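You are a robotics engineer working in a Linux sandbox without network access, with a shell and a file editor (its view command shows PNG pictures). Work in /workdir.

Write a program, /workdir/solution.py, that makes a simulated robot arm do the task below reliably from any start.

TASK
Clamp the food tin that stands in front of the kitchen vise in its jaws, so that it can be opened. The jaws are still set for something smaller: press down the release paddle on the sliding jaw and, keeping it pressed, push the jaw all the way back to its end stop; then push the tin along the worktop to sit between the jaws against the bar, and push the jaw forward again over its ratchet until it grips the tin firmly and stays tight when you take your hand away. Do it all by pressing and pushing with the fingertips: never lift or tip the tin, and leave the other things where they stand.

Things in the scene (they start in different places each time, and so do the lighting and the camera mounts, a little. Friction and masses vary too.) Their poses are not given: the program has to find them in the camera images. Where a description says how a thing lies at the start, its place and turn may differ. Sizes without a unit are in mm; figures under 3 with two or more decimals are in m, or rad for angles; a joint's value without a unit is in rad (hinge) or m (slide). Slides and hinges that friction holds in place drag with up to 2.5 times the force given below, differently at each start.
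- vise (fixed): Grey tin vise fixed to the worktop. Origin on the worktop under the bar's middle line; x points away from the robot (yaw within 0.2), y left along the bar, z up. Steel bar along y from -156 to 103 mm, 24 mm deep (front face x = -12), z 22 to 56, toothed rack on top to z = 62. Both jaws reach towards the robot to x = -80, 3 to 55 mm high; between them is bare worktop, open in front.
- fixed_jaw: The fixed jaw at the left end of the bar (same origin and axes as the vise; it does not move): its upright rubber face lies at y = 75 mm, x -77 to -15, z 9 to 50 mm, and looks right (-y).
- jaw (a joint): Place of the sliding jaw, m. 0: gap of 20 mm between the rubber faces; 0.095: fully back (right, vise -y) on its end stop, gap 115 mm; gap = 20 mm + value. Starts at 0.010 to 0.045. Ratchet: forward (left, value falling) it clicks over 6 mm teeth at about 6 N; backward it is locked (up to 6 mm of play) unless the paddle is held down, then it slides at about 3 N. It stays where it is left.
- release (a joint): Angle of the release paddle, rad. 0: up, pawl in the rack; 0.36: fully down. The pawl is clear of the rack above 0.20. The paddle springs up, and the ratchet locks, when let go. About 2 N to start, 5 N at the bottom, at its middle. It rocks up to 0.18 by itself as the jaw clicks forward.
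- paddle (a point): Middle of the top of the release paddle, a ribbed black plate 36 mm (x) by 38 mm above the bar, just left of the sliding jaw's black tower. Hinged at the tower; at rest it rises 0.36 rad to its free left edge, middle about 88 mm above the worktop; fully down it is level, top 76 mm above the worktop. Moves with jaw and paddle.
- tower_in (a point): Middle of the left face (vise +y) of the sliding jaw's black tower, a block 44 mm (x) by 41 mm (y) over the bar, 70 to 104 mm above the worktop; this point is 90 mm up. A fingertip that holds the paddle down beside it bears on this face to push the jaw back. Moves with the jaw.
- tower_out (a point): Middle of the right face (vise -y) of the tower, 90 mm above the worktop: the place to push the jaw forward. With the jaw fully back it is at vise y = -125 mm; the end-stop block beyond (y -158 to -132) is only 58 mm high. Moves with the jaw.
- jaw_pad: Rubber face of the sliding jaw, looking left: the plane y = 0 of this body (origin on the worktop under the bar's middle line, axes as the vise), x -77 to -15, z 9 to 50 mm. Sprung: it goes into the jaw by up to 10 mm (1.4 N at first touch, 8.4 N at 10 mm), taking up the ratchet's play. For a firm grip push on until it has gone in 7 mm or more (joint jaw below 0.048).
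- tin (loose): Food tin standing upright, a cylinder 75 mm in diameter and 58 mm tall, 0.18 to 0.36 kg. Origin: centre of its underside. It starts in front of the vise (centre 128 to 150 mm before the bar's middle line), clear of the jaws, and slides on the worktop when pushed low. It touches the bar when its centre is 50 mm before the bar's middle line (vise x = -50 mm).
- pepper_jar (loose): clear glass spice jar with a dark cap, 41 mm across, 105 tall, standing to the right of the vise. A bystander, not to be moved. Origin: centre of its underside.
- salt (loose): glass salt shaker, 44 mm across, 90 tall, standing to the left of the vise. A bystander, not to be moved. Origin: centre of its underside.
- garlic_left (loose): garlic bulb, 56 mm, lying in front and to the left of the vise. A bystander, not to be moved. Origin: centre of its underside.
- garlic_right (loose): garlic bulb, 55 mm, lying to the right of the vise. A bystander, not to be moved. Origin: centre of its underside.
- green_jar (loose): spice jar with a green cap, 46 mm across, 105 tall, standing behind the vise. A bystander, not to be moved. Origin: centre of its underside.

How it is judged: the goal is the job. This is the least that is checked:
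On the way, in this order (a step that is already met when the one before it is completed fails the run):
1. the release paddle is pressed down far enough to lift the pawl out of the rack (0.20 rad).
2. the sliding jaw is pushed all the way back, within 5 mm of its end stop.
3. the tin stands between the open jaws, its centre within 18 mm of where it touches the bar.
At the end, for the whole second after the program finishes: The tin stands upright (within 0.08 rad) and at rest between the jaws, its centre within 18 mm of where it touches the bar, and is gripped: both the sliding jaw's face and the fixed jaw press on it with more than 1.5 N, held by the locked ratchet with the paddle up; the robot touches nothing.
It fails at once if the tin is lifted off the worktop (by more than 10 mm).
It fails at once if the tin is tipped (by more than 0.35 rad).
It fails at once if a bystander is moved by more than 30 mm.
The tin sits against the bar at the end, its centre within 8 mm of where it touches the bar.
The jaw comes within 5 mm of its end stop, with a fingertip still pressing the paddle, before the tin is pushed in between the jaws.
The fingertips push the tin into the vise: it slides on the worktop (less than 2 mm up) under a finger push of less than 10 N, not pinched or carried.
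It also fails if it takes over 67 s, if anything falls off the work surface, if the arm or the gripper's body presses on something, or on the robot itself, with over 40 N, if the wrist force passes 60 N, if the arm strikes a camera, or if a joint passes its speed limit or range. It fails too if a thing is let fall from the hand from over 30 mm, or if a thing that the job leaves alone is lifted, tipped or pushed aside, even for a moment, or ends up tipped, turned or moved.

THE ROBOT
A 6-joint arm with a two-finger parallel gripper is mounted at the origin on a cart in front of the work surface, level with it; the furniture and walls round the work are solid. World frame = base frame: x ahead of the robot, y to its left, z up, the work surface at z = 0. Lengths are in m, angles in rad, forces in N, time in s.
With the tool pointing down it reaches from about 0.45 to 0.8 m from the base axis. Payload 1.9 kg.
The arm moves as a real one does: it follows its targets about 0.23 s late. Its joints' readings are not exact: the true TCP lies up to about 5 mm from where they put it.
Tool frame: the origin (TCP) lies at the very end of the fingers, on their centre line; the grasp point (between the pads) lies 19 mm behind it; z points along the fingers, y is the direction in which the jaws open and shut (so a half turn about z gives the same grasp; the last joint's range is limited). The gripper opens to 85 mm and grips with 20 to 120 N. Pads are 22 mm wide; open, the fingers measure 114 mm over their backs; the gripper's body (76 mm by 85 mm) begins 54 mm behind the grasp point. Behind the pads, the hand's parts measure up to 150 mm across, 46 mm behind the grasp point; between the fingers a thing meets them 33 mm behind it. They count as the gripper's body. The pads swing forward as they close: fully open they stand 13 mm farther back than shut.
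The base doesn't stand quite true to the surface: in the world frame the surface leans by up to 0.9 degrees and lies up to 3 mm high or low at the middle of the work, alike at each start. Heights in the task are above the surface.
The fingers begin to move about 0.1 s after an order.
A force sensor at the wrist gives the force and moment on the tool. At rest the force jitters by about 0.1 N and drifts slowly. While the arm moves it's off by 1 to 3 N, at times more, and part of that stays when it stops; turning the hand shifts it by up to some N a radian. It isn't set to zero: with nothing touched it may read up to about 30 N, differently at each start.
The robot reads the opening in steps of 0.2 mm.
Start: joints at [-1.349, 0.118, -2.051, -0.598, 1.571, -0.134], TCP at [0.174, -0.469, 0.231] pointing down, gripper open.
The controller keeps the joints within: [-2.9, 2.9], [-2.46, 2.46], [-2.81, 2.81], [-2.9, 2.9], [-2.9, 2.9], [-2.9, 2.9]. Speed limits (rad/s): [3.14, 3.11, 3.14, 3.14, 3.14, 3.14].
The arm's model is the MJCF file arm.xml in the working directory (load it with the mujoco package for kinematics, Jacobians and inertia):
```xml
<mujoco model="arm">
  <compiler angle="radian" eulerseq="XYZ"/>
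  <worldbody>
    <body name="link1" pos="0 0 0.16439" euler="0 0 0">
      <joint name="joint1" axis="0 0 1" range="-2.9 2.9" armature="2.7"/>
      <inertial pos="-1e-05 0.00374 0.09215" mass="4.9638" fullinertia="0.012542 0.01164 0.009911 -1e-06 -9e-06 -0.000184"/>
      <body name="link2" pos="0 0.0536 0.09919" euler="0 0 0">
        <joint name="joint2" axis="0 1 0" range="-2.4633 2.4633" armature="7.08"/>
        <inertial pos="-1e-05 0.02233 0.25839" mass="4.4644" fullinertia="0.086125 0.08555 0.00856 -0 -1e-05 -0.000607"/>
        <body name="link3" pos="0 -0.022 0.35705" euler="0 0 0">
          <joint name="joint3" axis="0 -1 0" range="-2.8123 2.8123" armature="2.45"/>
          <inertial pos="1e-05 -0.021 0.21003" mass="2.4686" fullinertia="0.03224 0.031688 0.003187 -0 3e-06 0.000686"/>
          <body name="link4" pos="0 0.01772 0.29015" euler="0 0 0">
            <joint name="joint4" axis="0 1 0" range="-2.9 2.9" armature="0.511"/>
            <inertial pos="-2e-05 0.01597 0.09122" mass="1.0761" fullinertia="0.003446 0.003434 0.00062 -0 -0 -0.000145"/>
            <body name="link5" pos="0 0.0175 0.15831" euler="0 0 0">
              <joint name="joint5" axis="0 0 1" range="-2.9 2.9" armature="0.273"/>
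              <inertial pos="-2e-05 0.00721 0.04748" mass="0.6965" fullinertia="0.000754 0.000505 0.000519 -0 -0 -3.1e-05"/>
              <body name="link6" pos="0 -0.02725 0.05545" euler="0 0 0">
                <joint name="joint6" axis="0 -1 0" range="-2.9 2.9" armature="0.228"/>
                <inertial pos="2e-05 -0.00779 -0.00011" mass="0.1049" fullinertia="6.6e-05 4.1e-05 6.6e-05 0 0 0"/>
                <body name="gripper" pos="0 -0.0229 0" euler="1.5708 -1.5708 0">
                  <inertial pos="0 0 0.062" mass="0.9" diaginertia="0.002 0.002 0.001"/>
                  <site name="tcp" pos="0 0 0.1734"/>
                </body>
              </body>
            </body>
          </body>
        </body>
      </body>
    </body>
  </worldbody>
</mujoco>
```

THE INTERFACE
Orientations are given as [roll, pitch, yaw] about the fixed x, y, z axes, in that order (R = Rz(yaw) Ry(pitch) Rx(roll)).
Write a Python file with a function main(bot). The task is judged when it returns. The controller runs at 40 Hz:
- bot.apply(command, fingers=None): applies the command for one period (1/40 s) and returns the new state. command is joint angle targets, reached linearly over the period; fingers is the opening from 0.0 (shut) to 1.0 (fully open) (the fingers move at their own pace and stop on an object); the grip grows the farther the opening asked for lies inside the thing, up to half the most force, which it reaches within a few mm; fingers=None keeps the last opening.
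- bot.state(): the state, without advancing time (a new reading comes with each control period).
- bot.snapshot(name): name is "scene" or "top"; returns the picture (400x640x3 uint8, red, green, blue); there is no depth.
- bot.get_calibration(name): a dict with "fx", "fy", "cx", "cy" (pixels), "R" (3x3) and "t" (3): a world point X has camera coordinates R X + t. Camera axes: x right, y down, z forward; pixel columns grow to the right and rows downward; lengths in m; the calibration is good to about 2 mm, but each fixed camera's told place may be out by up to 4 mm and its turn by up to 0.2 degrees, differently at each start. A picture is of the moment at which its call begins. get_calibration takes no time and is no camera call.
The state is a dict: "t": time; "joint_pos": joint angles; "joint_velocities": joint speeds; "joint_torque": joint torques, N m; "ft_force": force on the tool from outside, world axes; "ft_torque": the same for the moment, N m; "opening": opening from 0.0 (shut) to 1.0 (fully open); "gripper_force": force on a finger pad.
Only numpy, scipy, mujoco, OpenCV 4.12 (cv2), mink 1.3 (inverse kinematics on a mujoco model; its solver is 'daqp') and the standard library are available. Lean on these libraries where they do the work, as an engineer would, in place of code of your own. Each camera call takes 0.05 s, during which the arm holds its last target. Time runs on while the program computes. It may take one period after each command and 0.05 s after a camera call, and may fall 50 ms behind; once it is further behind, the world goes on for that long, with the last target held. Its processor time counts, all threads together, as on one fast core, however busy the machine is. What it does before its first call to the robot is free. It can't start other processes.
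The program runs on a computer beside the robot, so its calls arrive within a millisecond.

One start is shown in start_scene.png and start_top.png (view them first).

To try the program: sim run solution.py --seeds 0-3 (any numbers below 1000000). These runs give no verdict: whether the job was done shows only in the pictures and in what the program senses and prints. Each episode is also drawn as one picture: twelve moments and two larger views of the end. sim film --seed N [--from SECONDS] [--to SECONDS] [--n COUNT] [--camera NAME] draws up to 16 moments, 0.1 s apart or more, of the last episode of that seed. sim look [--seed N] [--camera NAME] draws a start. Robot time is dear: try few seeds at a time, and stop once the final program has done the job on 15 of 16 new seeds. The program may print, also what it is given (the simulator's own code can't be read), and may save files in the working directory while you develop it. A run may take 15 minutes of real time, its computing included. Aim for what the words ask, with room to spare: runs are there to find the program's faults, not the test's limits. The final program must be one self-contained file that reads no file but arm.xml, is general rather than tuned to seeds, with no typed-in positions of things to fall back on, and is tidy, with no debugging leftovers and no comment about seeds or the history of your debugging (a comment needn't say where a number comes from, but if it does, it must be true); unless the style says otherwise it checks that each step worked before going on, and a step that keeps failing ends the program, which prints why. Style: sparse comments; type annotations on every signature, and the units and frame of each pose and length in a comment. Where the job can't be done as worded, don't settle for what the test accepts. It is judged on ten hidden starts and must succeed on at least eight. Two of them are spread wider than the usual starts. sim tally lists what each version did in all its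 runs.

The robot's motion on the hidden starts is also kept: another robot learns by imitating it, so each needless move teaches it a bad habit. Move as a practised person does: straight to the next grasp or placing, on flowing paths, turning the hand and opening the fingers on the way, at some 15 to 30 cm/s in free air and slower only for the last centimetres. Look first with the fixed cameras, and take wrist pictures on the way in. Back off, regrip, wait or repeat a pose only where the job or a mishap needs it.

View /workdir/start_scene.png

View /workdir/start_top.png

```bash
cd /workdir; ls -la; cat arm.xml | head -5; sim --help; sim run --help; sim look --help; sim film --help; nproc; python -V
```

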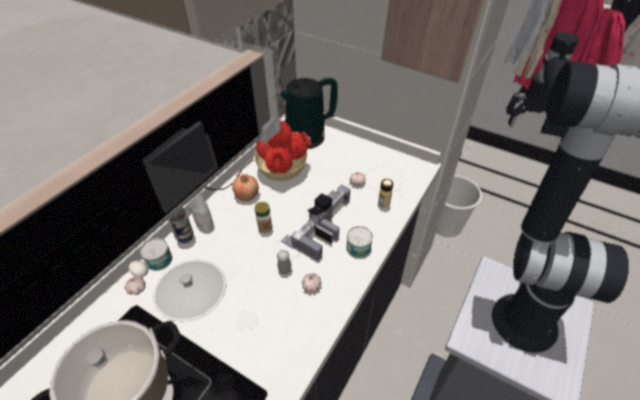

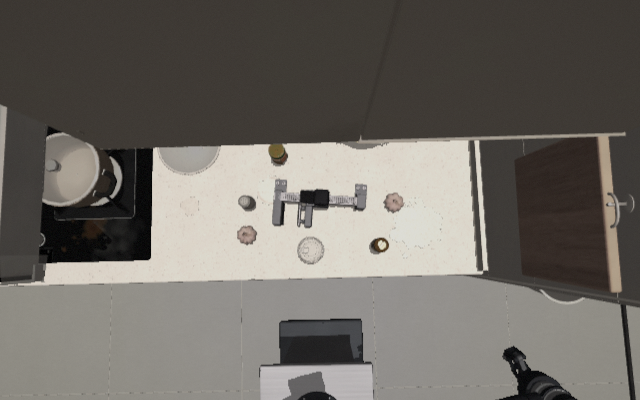

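```text
total 712
drwxr-xr-x  3 agent agent   4096 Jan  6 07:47 .
drwxr-xr-x 23 root  root    4096 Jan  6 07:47 ..
-rw-r--r--  1 agent agent   2075 Jan  1  1970 arm.xml
drwxr-xr-x  2 agent agent   4096 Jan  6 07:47 pics
-rw-r--r--  1 agent agent 409509 Jan  1  1970 start_scene.png
-rw-r--r--  1 agent agent 301346 Jan  1  1970 start_top.png
<mujoco model="arm">
  <compiler angle="radian" eulerseq="XYZ"/>
  <worldbody>
    <body name="link1" pos="0 0 0.16439" euler="0 0 0">
      <joint name="joint1" axis="0 0 1" range="-2.9 2.9" armature="2.7"/>
usage: sim [-h] {run,look,film,tally} ...

positional arguments:
  {run,look,film,tally}

options:
  -h, --help            show this help message and exit
usage: sim run [-h] [--seeds SEEDS] [--film] program

positional arguments:
  program

options:
  -h, --help     show this help message and exit
  --seeds SEEDS
  --film
usage: sim look [-h] [--seed SEED] [--camera CAMERA]

options:
  -h, --help       show this help message and exit
  --seed SEED
  --camera CAMERA
usage: sim film [-h] [--seed SEED] [--from START] [--to STOP] [--n N]
                [--camera CAMERA]

options:
  -h, --help       show this help message and exit
  --seed SEED
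  --from START
  --to STOP
  --n N
  --camera CAMERA
4
Python 3.13.15
```

```bash
cd /workdir; mkdir -p data; cat > cap.py <<'E'
import numpy as np, cv2, pickle, os, time
def main(bot):
    d={}
    for n in ("top","scene"):
        d[n]=[bot.snapshot(n) for _ in range(2)]; d[n+"_cal"]=bot.get_calibration(n)
    d["state"]=bot.state()
    k=len([f for f in os.listdir("data") if f.endswith(".pkl")])
    print(k, d["top_cal"], d["scene_cal"], d["state"])
    pickle.dump(d,open(f"data/{time.time():.4f}_{os.getpid()}.pkl","wb"))
E
sim run cap.py --seeds 0-3; ls data pics; sim tally
```

```text
seed 0: ran (1.5 s)
  peaks (forces smoothed over 0.04 s; joint_speed as a share of its limit): {'wrist_N': 0.02, 'joint_speed': 0.0}
  printed:
    0 {'fx': 477.9139845085317, 'fy': 477.9139845085317, 'cx': 318.6193017622859, 'cy': 190.00621916580474, 'R': array([[ 0.0040503 , -0.99992477, -0.01157761],
           [-0.99282639, -0.00263751, -0.11953578],
           [ 0.11949625,  0.01197872, -0.99276239]]), 't': array([-0.02528897,  0.64734666,  1.31626653])} {'fx': 411.59023595506454, 'fy': 411.59023595506454, 'cx': 321.4627210757804, 'cy': 199.958375991453, 'R': array([[-0.87487226, -0.4839127 , -0.02066454],
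           [-0.3409638 ,  0.6456129 , -0.68332106],
           [ 0.34400903, -0.59077278, -0.72982554]]), 't': array([0.51016696, 0.29368551, 1.05101249])} {'t': 0.2, 'joint_pos': array([-1.3489685 ,  0.11819348, -2.05138503, -0.59755592,  1.57081696,
           -0.13399874]), 'joint_velocities': array([ 0.00063224,  0.00040842, -0.0002699 ,  0.00054186, -0.0003098 ,
            0.00205187]), 'joint_torque': array([-6.02128622e-02, -2.60734025e+01,  1.91177880e+01, -4.40132720e+00,
            4.44580164e-03, -7.16311403e-03]), 'ft_force': array([  7.31573826,  14.80371023, -25.18464639]), 'ft_torque': array([ 0.48644827, -0.01703338,  0.14805489]), 'gripper_force': 0.0, 'opening': 0.9996604215456675}
seed 1: ran (1.5 s)
  peaks (forces smoothed over 0.04 s; joint_speed as a share of its limit): {'wrist_N': 0.02, 'joint_speed': 0.0}
  printed:
    1 {'fx': 477.9139845085317, 'fy': 477.9139845085317, 'cx': 318.6193017622859, 'cy': 190.00621916580474, 'R': array([[-0.01930532, -0.99978508, -0.00755683],
           [-0.99530527,  0.01993468, -0.09471027],
           [ 0.09484055,  0.00569294, -0.9954762 ]]), 't': array([-0.0308904 ,  0.61724795,  1.3285506 ])} {'fx': 411.59023595506454, 'fy': 411.59023595506454, 'cx': 321.4627210757804, 'cy': 199.958375991453, 'R': array([[-0.84943753, -0.52764145, -0.00709858],
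           [-0.3817588 ,  0.62376031, -0.68204347],
           [ 0.36430222, -0.57664337, -0.73127719]]), 't': array([0.54425943, 0.31283364, 1.04722423])} {'t': 0.2, 'joint_pos': array([-1.34900273,  0.11821981, -2.05136724, -0.59755753,  1.57077909,
           -0.13400066]), 'joint_velocities': array([-0.00030532,  0.0003405 ,  0.00038507, -0.00101255,  0.00012303,
            0.00071157]), 'joint_torque': array([-5.72243214e-02, -2.60858982e+01,  1.91177881e+01, -4.40455458e+00,
            2.98312738e-03, -8.07882929e-03]), 'ft_force': array([  2.20774553, -14.01553684,  -6.60252998]), 'ft_torque': array([ 0.03750602, -0.00640747,  0.0248124 ]), 'gripper_force': 0.0, 'opening': 0.9996604215456675}
seed 2: ran (1.5 s)
  peaks (forces smoothed over 0.04 s; joint_speed as a share of its limit): {'wrist_N': 0.02, 'joint_speed': 0.0}
  printed:
    3 {'fx': 477.9139845085317, 'fy': 477.9139845085317, 'cx': 318.6193017622859, 'cy': 190.00621916580474, 'R': array([[-0.02900704, -0.99939191, -0.01934926],
           [-0.99294871,  0.03103512, -0.11441018],
           [ 0.11494111,  0.01589412, -0.99324514]]), 't': array([-0.01671405,  0.631864  ,  1.34448911])} {'fx': 411.59023595506454, 'fy': 411.59023595506454, 'cx': 321.4627210757804, 'cy': 199.958375991453, 'R': array([[-0.85462693, -0.51923933, -0.00182559],
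           [-0.37918208,  0.62649797, -0.6809708 ],
           [ 0.35473055, -0.58128375, -0.73230829]]), 't': array([0.50750313, 0.31839052, 1.05297691])} {'t': 0.2, 'joint_pos': array([-1.34897768,  0.11818087, -2.05138108, -0.5975772 ,  1.57081103,
           -0.13399539]), 'joint_velocities': array([-0.00028855, -0.00083319,  0.00146351,  0.00018239, -0.00098999,
           -0.00015407]), 'joint_torque': array([-5.10790602e-02, -2.60777067e+01,  1.91173650e+01, -4.41181821e+00,
            1.59447041e-02, -2.04232627e-02]), 'ft_force': array([ -0.69953726,  -5.65357653, -21.58130323]), 'ft_torque': array([ 0.12245373, -0.32199583,  0.08535883]), 'gripper_force': 0.0, 'opening': 0.9996604215456675}
seed 3: ran (1.5 s)
  peaks (forces smoothed over 0.04 s; joint_speed as a share of its limit): {'wrist_N': 0.02, 'joint_speed': 0.0}
  printed:
    2 {'fx': 477.9139845085317, 'fy': 477.9139845085317, 'cx': 318.6193017622859, 'cy': 190.00621916580474, 'R': array([[-0.01258107, -0.99974627, -0.01868447],
           [-0.99466622,  0.01442591, -0.10213227],
           [ 0.1023759 ,  0.01729987, -0.99459534]]), 't': array([-0.0258098 ,  0.62934137,  1.34612214])} {'fx': 411.59023595506454, 'fy': 411.59023595506454, 'cx': 321.4627210757804, 'cy': 199.958375991453, 'R': array([[-0.8456252 , -0.53364238,  0.01199314],
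           [-0.39796716,  0.61533831, -0.68042701],
           [ 0.35572485, -0.5801591 , -0.73271772]]), 't': array([0.51539988, 0.32835582, 1.05884932])} {'t': 0.2, 'joint_pos': array([-1.34899728,  0.11821209, -2.05139   , -0.59757778,  1.57080186,
           -0.13400676]), 'joint_velocities': array([ 0.00025004,  0.00010095,  0.00092012,  0.00055668, -0.00011819,
           -0.00175019]), 'joint_torque': array([-5.09769634e-02, -2.60676309e+01,  1.91255984e+01, -4.40665252e+00,
           -3.33585098e-03,  6.50138645e-03]), 'ft_force': array([ 6.98823632, -0.32762022,  0.42428679]), 'ft_torque': array([-0.01248929, -0.08608808,  0.05024038]), 'gripper_force': 0.0, 'opening': 0.9996604215456675}
4 run
data:
1799221705.7542_883.pkl
1799221705.8139_882.pkl
1799221705.8939_885.pkl
1799221705.8994_884.pkl

pics:
version 1, cap.py: 4 runs, on seeds 0-3; peak wrist force 0 N, highest fall 0 mm, largest shift of a thing to be left alone 0 mm
The program as it stands hasn't run.
```

```bash
cd /workdir; sim run cap.py --seeds 4-15 | grep -c ran; cat > view.py <<'E'
import pickle,glob,cv2,numpy as np
fs=sorted(glob.glob('data/*.pkl'))
for n in ('top','scene'):
    out=[]
    for f in fs:
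        d=pickle.load(open(f,'rb')); c=d[n+'_cal']
        p=c['R']@np.array([0.6,0,0.03])+c['t']; u=int(c['fx']*p[0]/p[2]+c['cx']); v=int(c['fy']*p[1]/p[2]+c['cy'])
        im=d[n][0][v-70:v+70,u-95:u+95,::-1]
        out.append(cv2.resize(im,None,fx=2.5,fy=2.5,interpolation=cv2.INTER_CUBIC))
    cv2.imwrite(f'all_{n}.png',np.vstack([np.hstack(out[i:i+4]) for i in range(0,16,4)]))
    d=pickle.load(open(fs[0],'rb')); c=d[n+'_cal']
    print(-c['R'].T@c['t'], np.std(d[n][0].astype(float)-d[n][1]))
    p=c['R']@np.array([0.6,0,0.03])+c['t']; u=int(c['fx']*p[0]/p[2]+c['cx']); v=int(c['fy']*p[1]/p[2]+c['cy'])
    cv2.imwrite(f'one_{n}.png',cv2.resize(d[n][0][v-60:v+50,u-70:u+70,::-1],None,fx=9,fy=9,interpolation=cv2.INTER_CUBIC))
E
python view.py; ls pics
```

View /workdir/all_top.png

View /workdir/all_scene.png

View /workdir/one_top.png

View /workdir/one_scene.png

```text
12
[ 0.48551636 -0.03934686  1.3838282 ] 1.3328270103804203
[0.18490927 0.67817869 0.97827961] 2.5470818607648273
```

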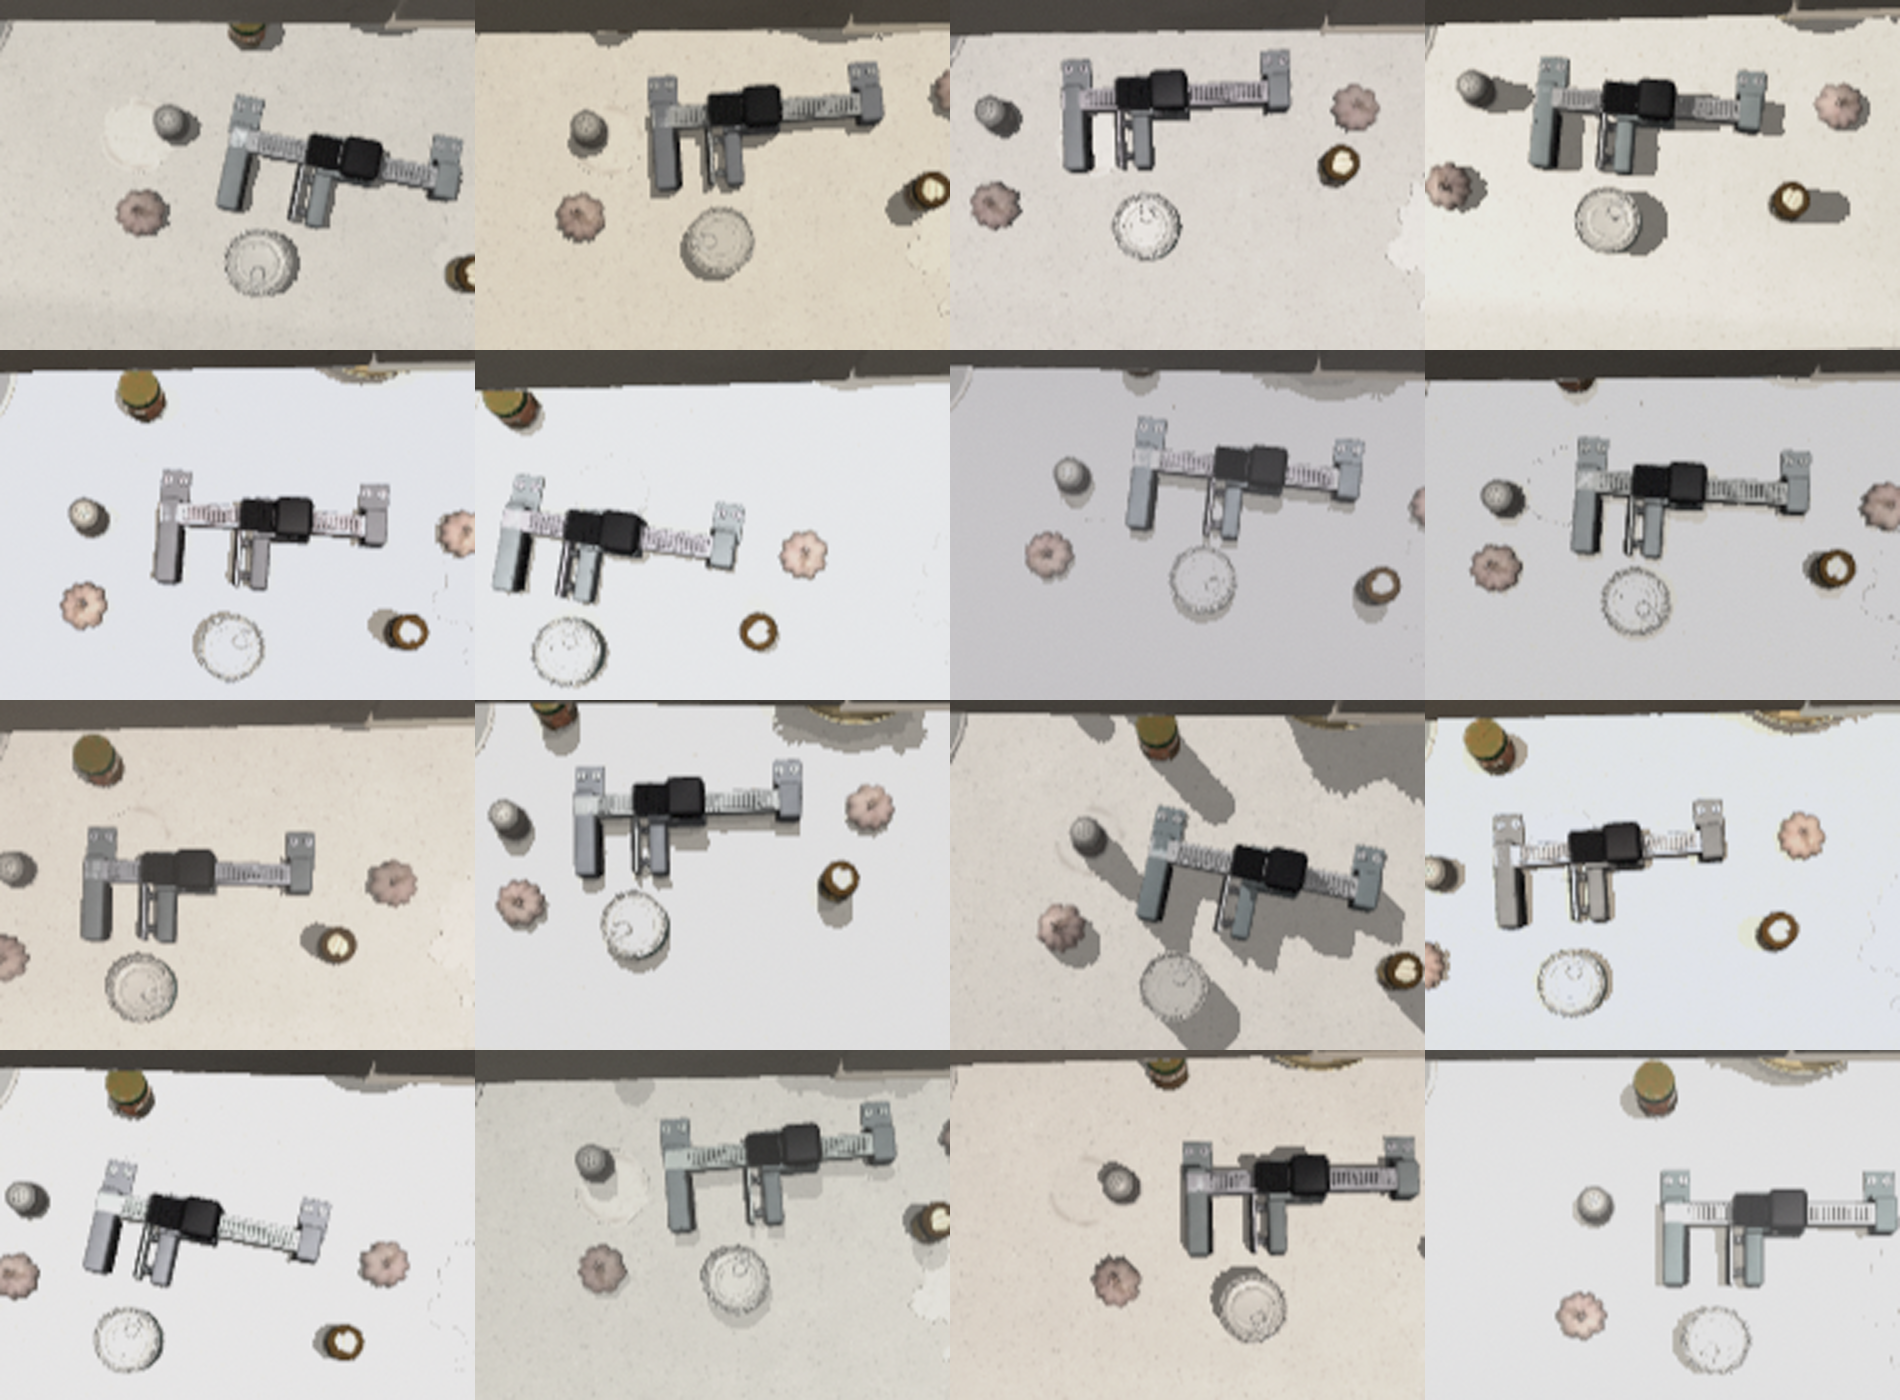

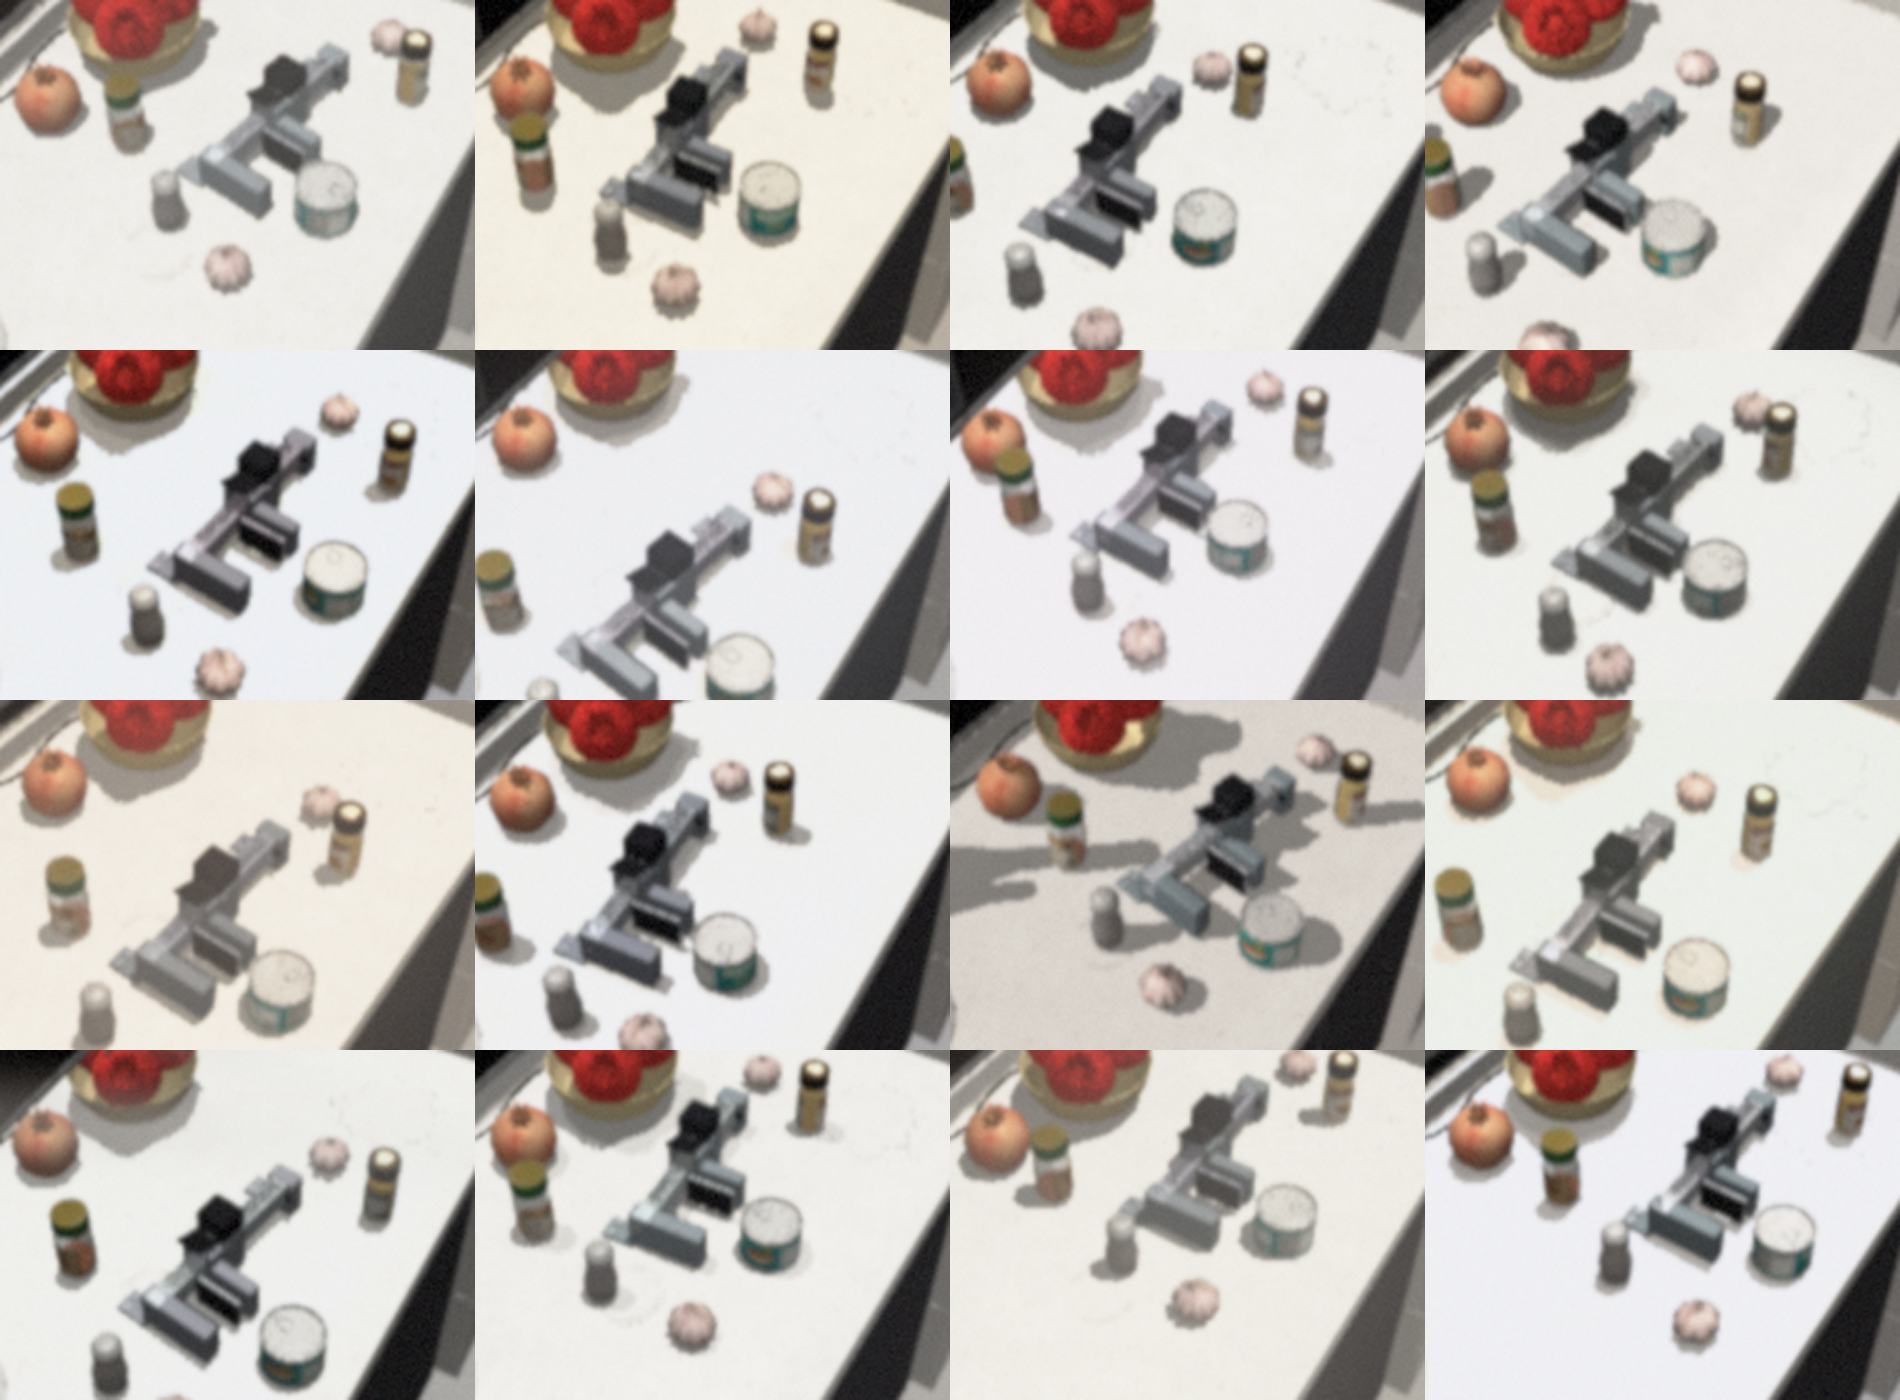

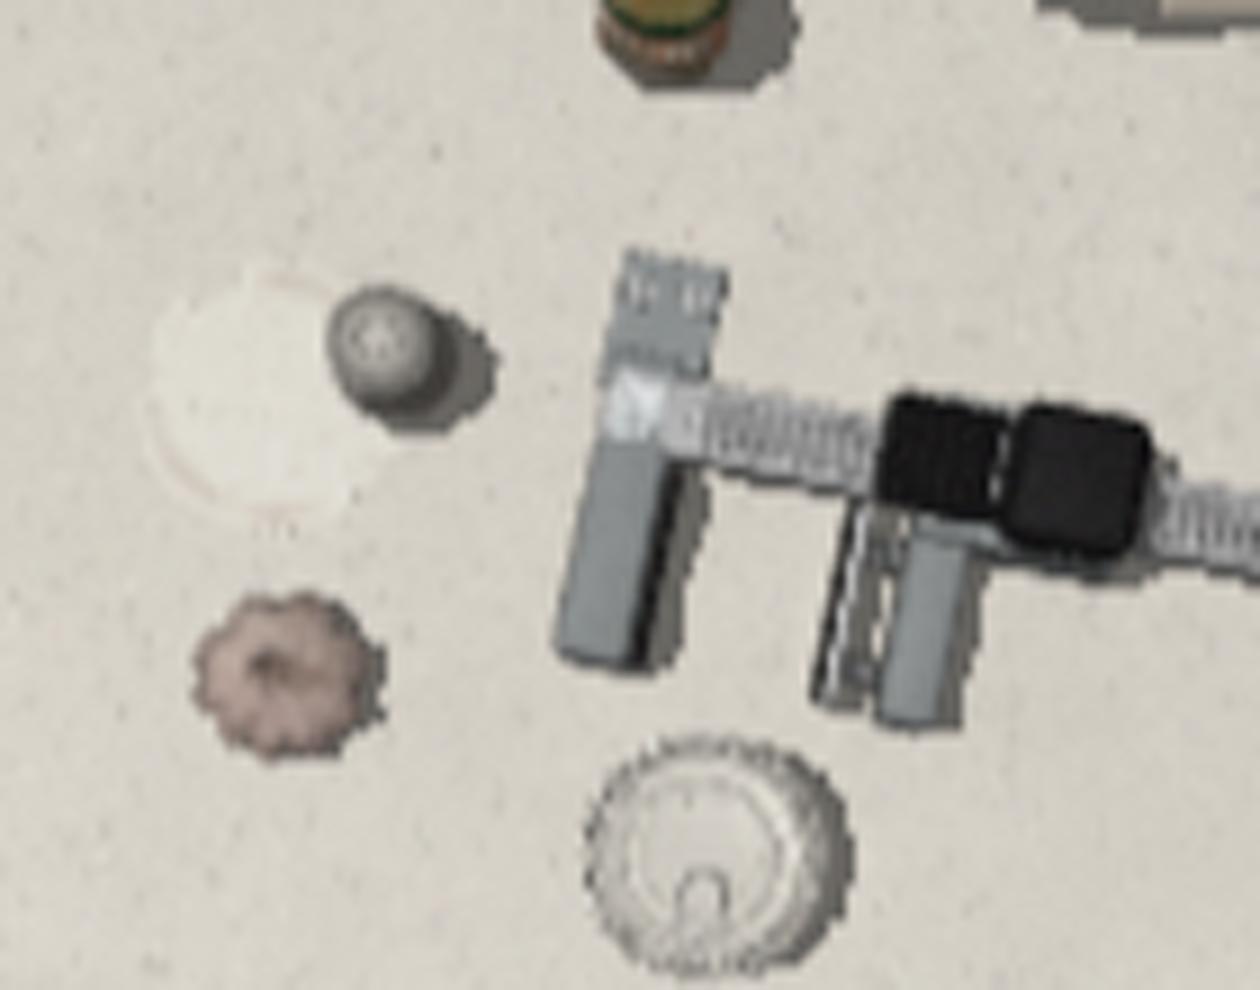

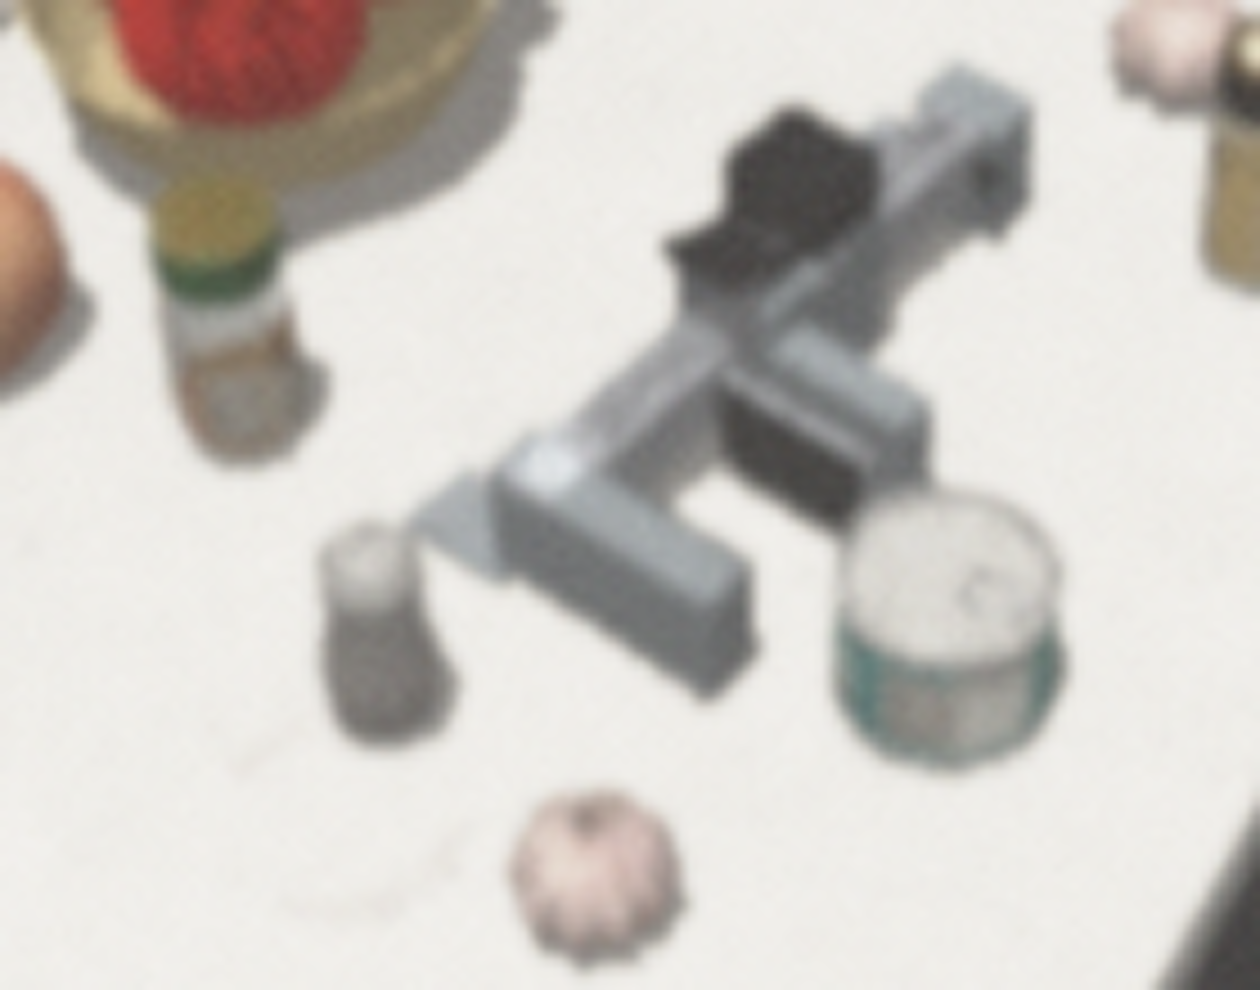

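```bash
cd /workdir; cat > k.py <<'E'
import mujoco,numpy as np
np.set_printoptions(precision=3,suppress=True)
m=mujoco.MjModel.from_xml_path('arm.xml');d=mujoco.MjData(m)
d.qpos[:]=[-1.349, 0.118, -2.051, -0.598, 1.571, -0.134];mujoco.mj_kinematics(m,d)
print(d.site_xpos,d.site_xmat.reshape(3,3),d.xpos)
E
python k.py
cat > rect.py <<'E'
import pickle,glob,cv2,numpy as np
from scipy import ndimage as ni, optimize as op
def proj(c,P):
    p=P@c['R'].T+c['t']; return np.stack([c['fx']*p[...,0]/p[...,2]+c['cx'],c['fy']*p[...,1]/p[...,2]+c['cy']],-1)
def rect(im,c,pose,z,xs,ys):
    X,Y=np.meshgrid(xs,ys,indexing='ij'); co,s=np.cos(pose[2]),np.sin(pose[2])
    P=np.stack([pose[0]+co*X-s*Y,pose[1]+s*X+co*Y,X*0+z],-1); uv=proj(c,P).astype(np.float32)
    return cv2.remap(im,uv[...,0],uv[...,1],cv2.INTER_CUBIC)
if __name__=="__main__":
  out=[]
  for f in sorted(glob.glob('data/*.pkl')):
    d=pickle.load(open(f,'rb')); c=d['top_cal']; im=d['top'][0]
    xs=np.arange(0.72,0.42,-0.001); ys=np.arange(0.25,-0.25,-0.001)
    r=rect(im,c,(0,0,0),0.095,xs,ys).max(2).astype(np.float32)
    lo=cv2.blur(r,(60,25)); 
    mask=cv2.morphologyEx((r<np.percentile(r,50)*0.4).astype(np.uint8),cv2.MORPH_OPEN,np.ones((15,15)))
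    mask=cv2.morphologyEx(mask,cv2.MORPH_CLOSE,np.ones((7,7)))
    n,l,st,ce=cv2.connectedComponentsWithStats(mask)
    print([(st[i,4],round(0.72-ce[i,1]/1000,3),round(.25-ce[i,0]/1000,3)) for i in range(1,n)])
E
python rect.py
```

```text
[[ 0.174 -0.469  0.231]] [[ 0.348 -0.937  0.   ]
 [-0.937 -0.348  0.   ]
 [-0.    -0.    -1.   ]] [[ 0.     0.     0.   ]
 [ 0.     0.     0.164]
 [ 0.052  0.012  0.264]
 [ 0.04  -0.034  0.618]
 [ 0.11  -0.264  0.455]
 [ 0.162 -0.415  0.455]
 [ 0.174 -0.469  0.427]
 [ 0.174 -0.469  0.405]]
[(np.int32(3342), np.float64(0.617), np.float64(-0.118))]
[(np.int32(3640), np.float64(0.665), np.float64(-0.038))]
[(np.int32(3490), np.float64(0.687), np.float64(0.036)), (np.int32(376), np.float64(0.658), np.float64(0.196))]
[(np.int32(284), np.float64(0.692), np.float64(0.192)), (np.int32(3642), np.float64(0.678), np.float64(0.02))]
[(np.int32(3273), np.float64(0.603), np.float64(-0.046))]
[(np.int32(3184), np.float64(0.594), np.float64(0.117))]
[(np.int32(3223), np.float64(0.66), np.float64(-0.071))]
[(np.int32(3349), np.float64(0.64), np.float64(-0.009))]
[(np.int32(3134), np.float64(0.605), np.float64(0.062))]
[(np.int32(3863), np.float64(0.676), np.float64(0.046))]
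[(np.int32(3564), np.float64(0.6), np.float64(-0.089))]
[(np.int32(3371), np.float64(0.63), np.float64(0.058))]
[(np.int32(3260), np.float64(0.604), np.float64(0.057))]
[(np.int32(3358), np.float64(0.68), np.float64(-0.083))]
[(np.int32(3551), np.float64(0.644), np.float64(-0.116))]
[(np.int32(1382), np.float64(0.61), np.float64(-0.099))]
```

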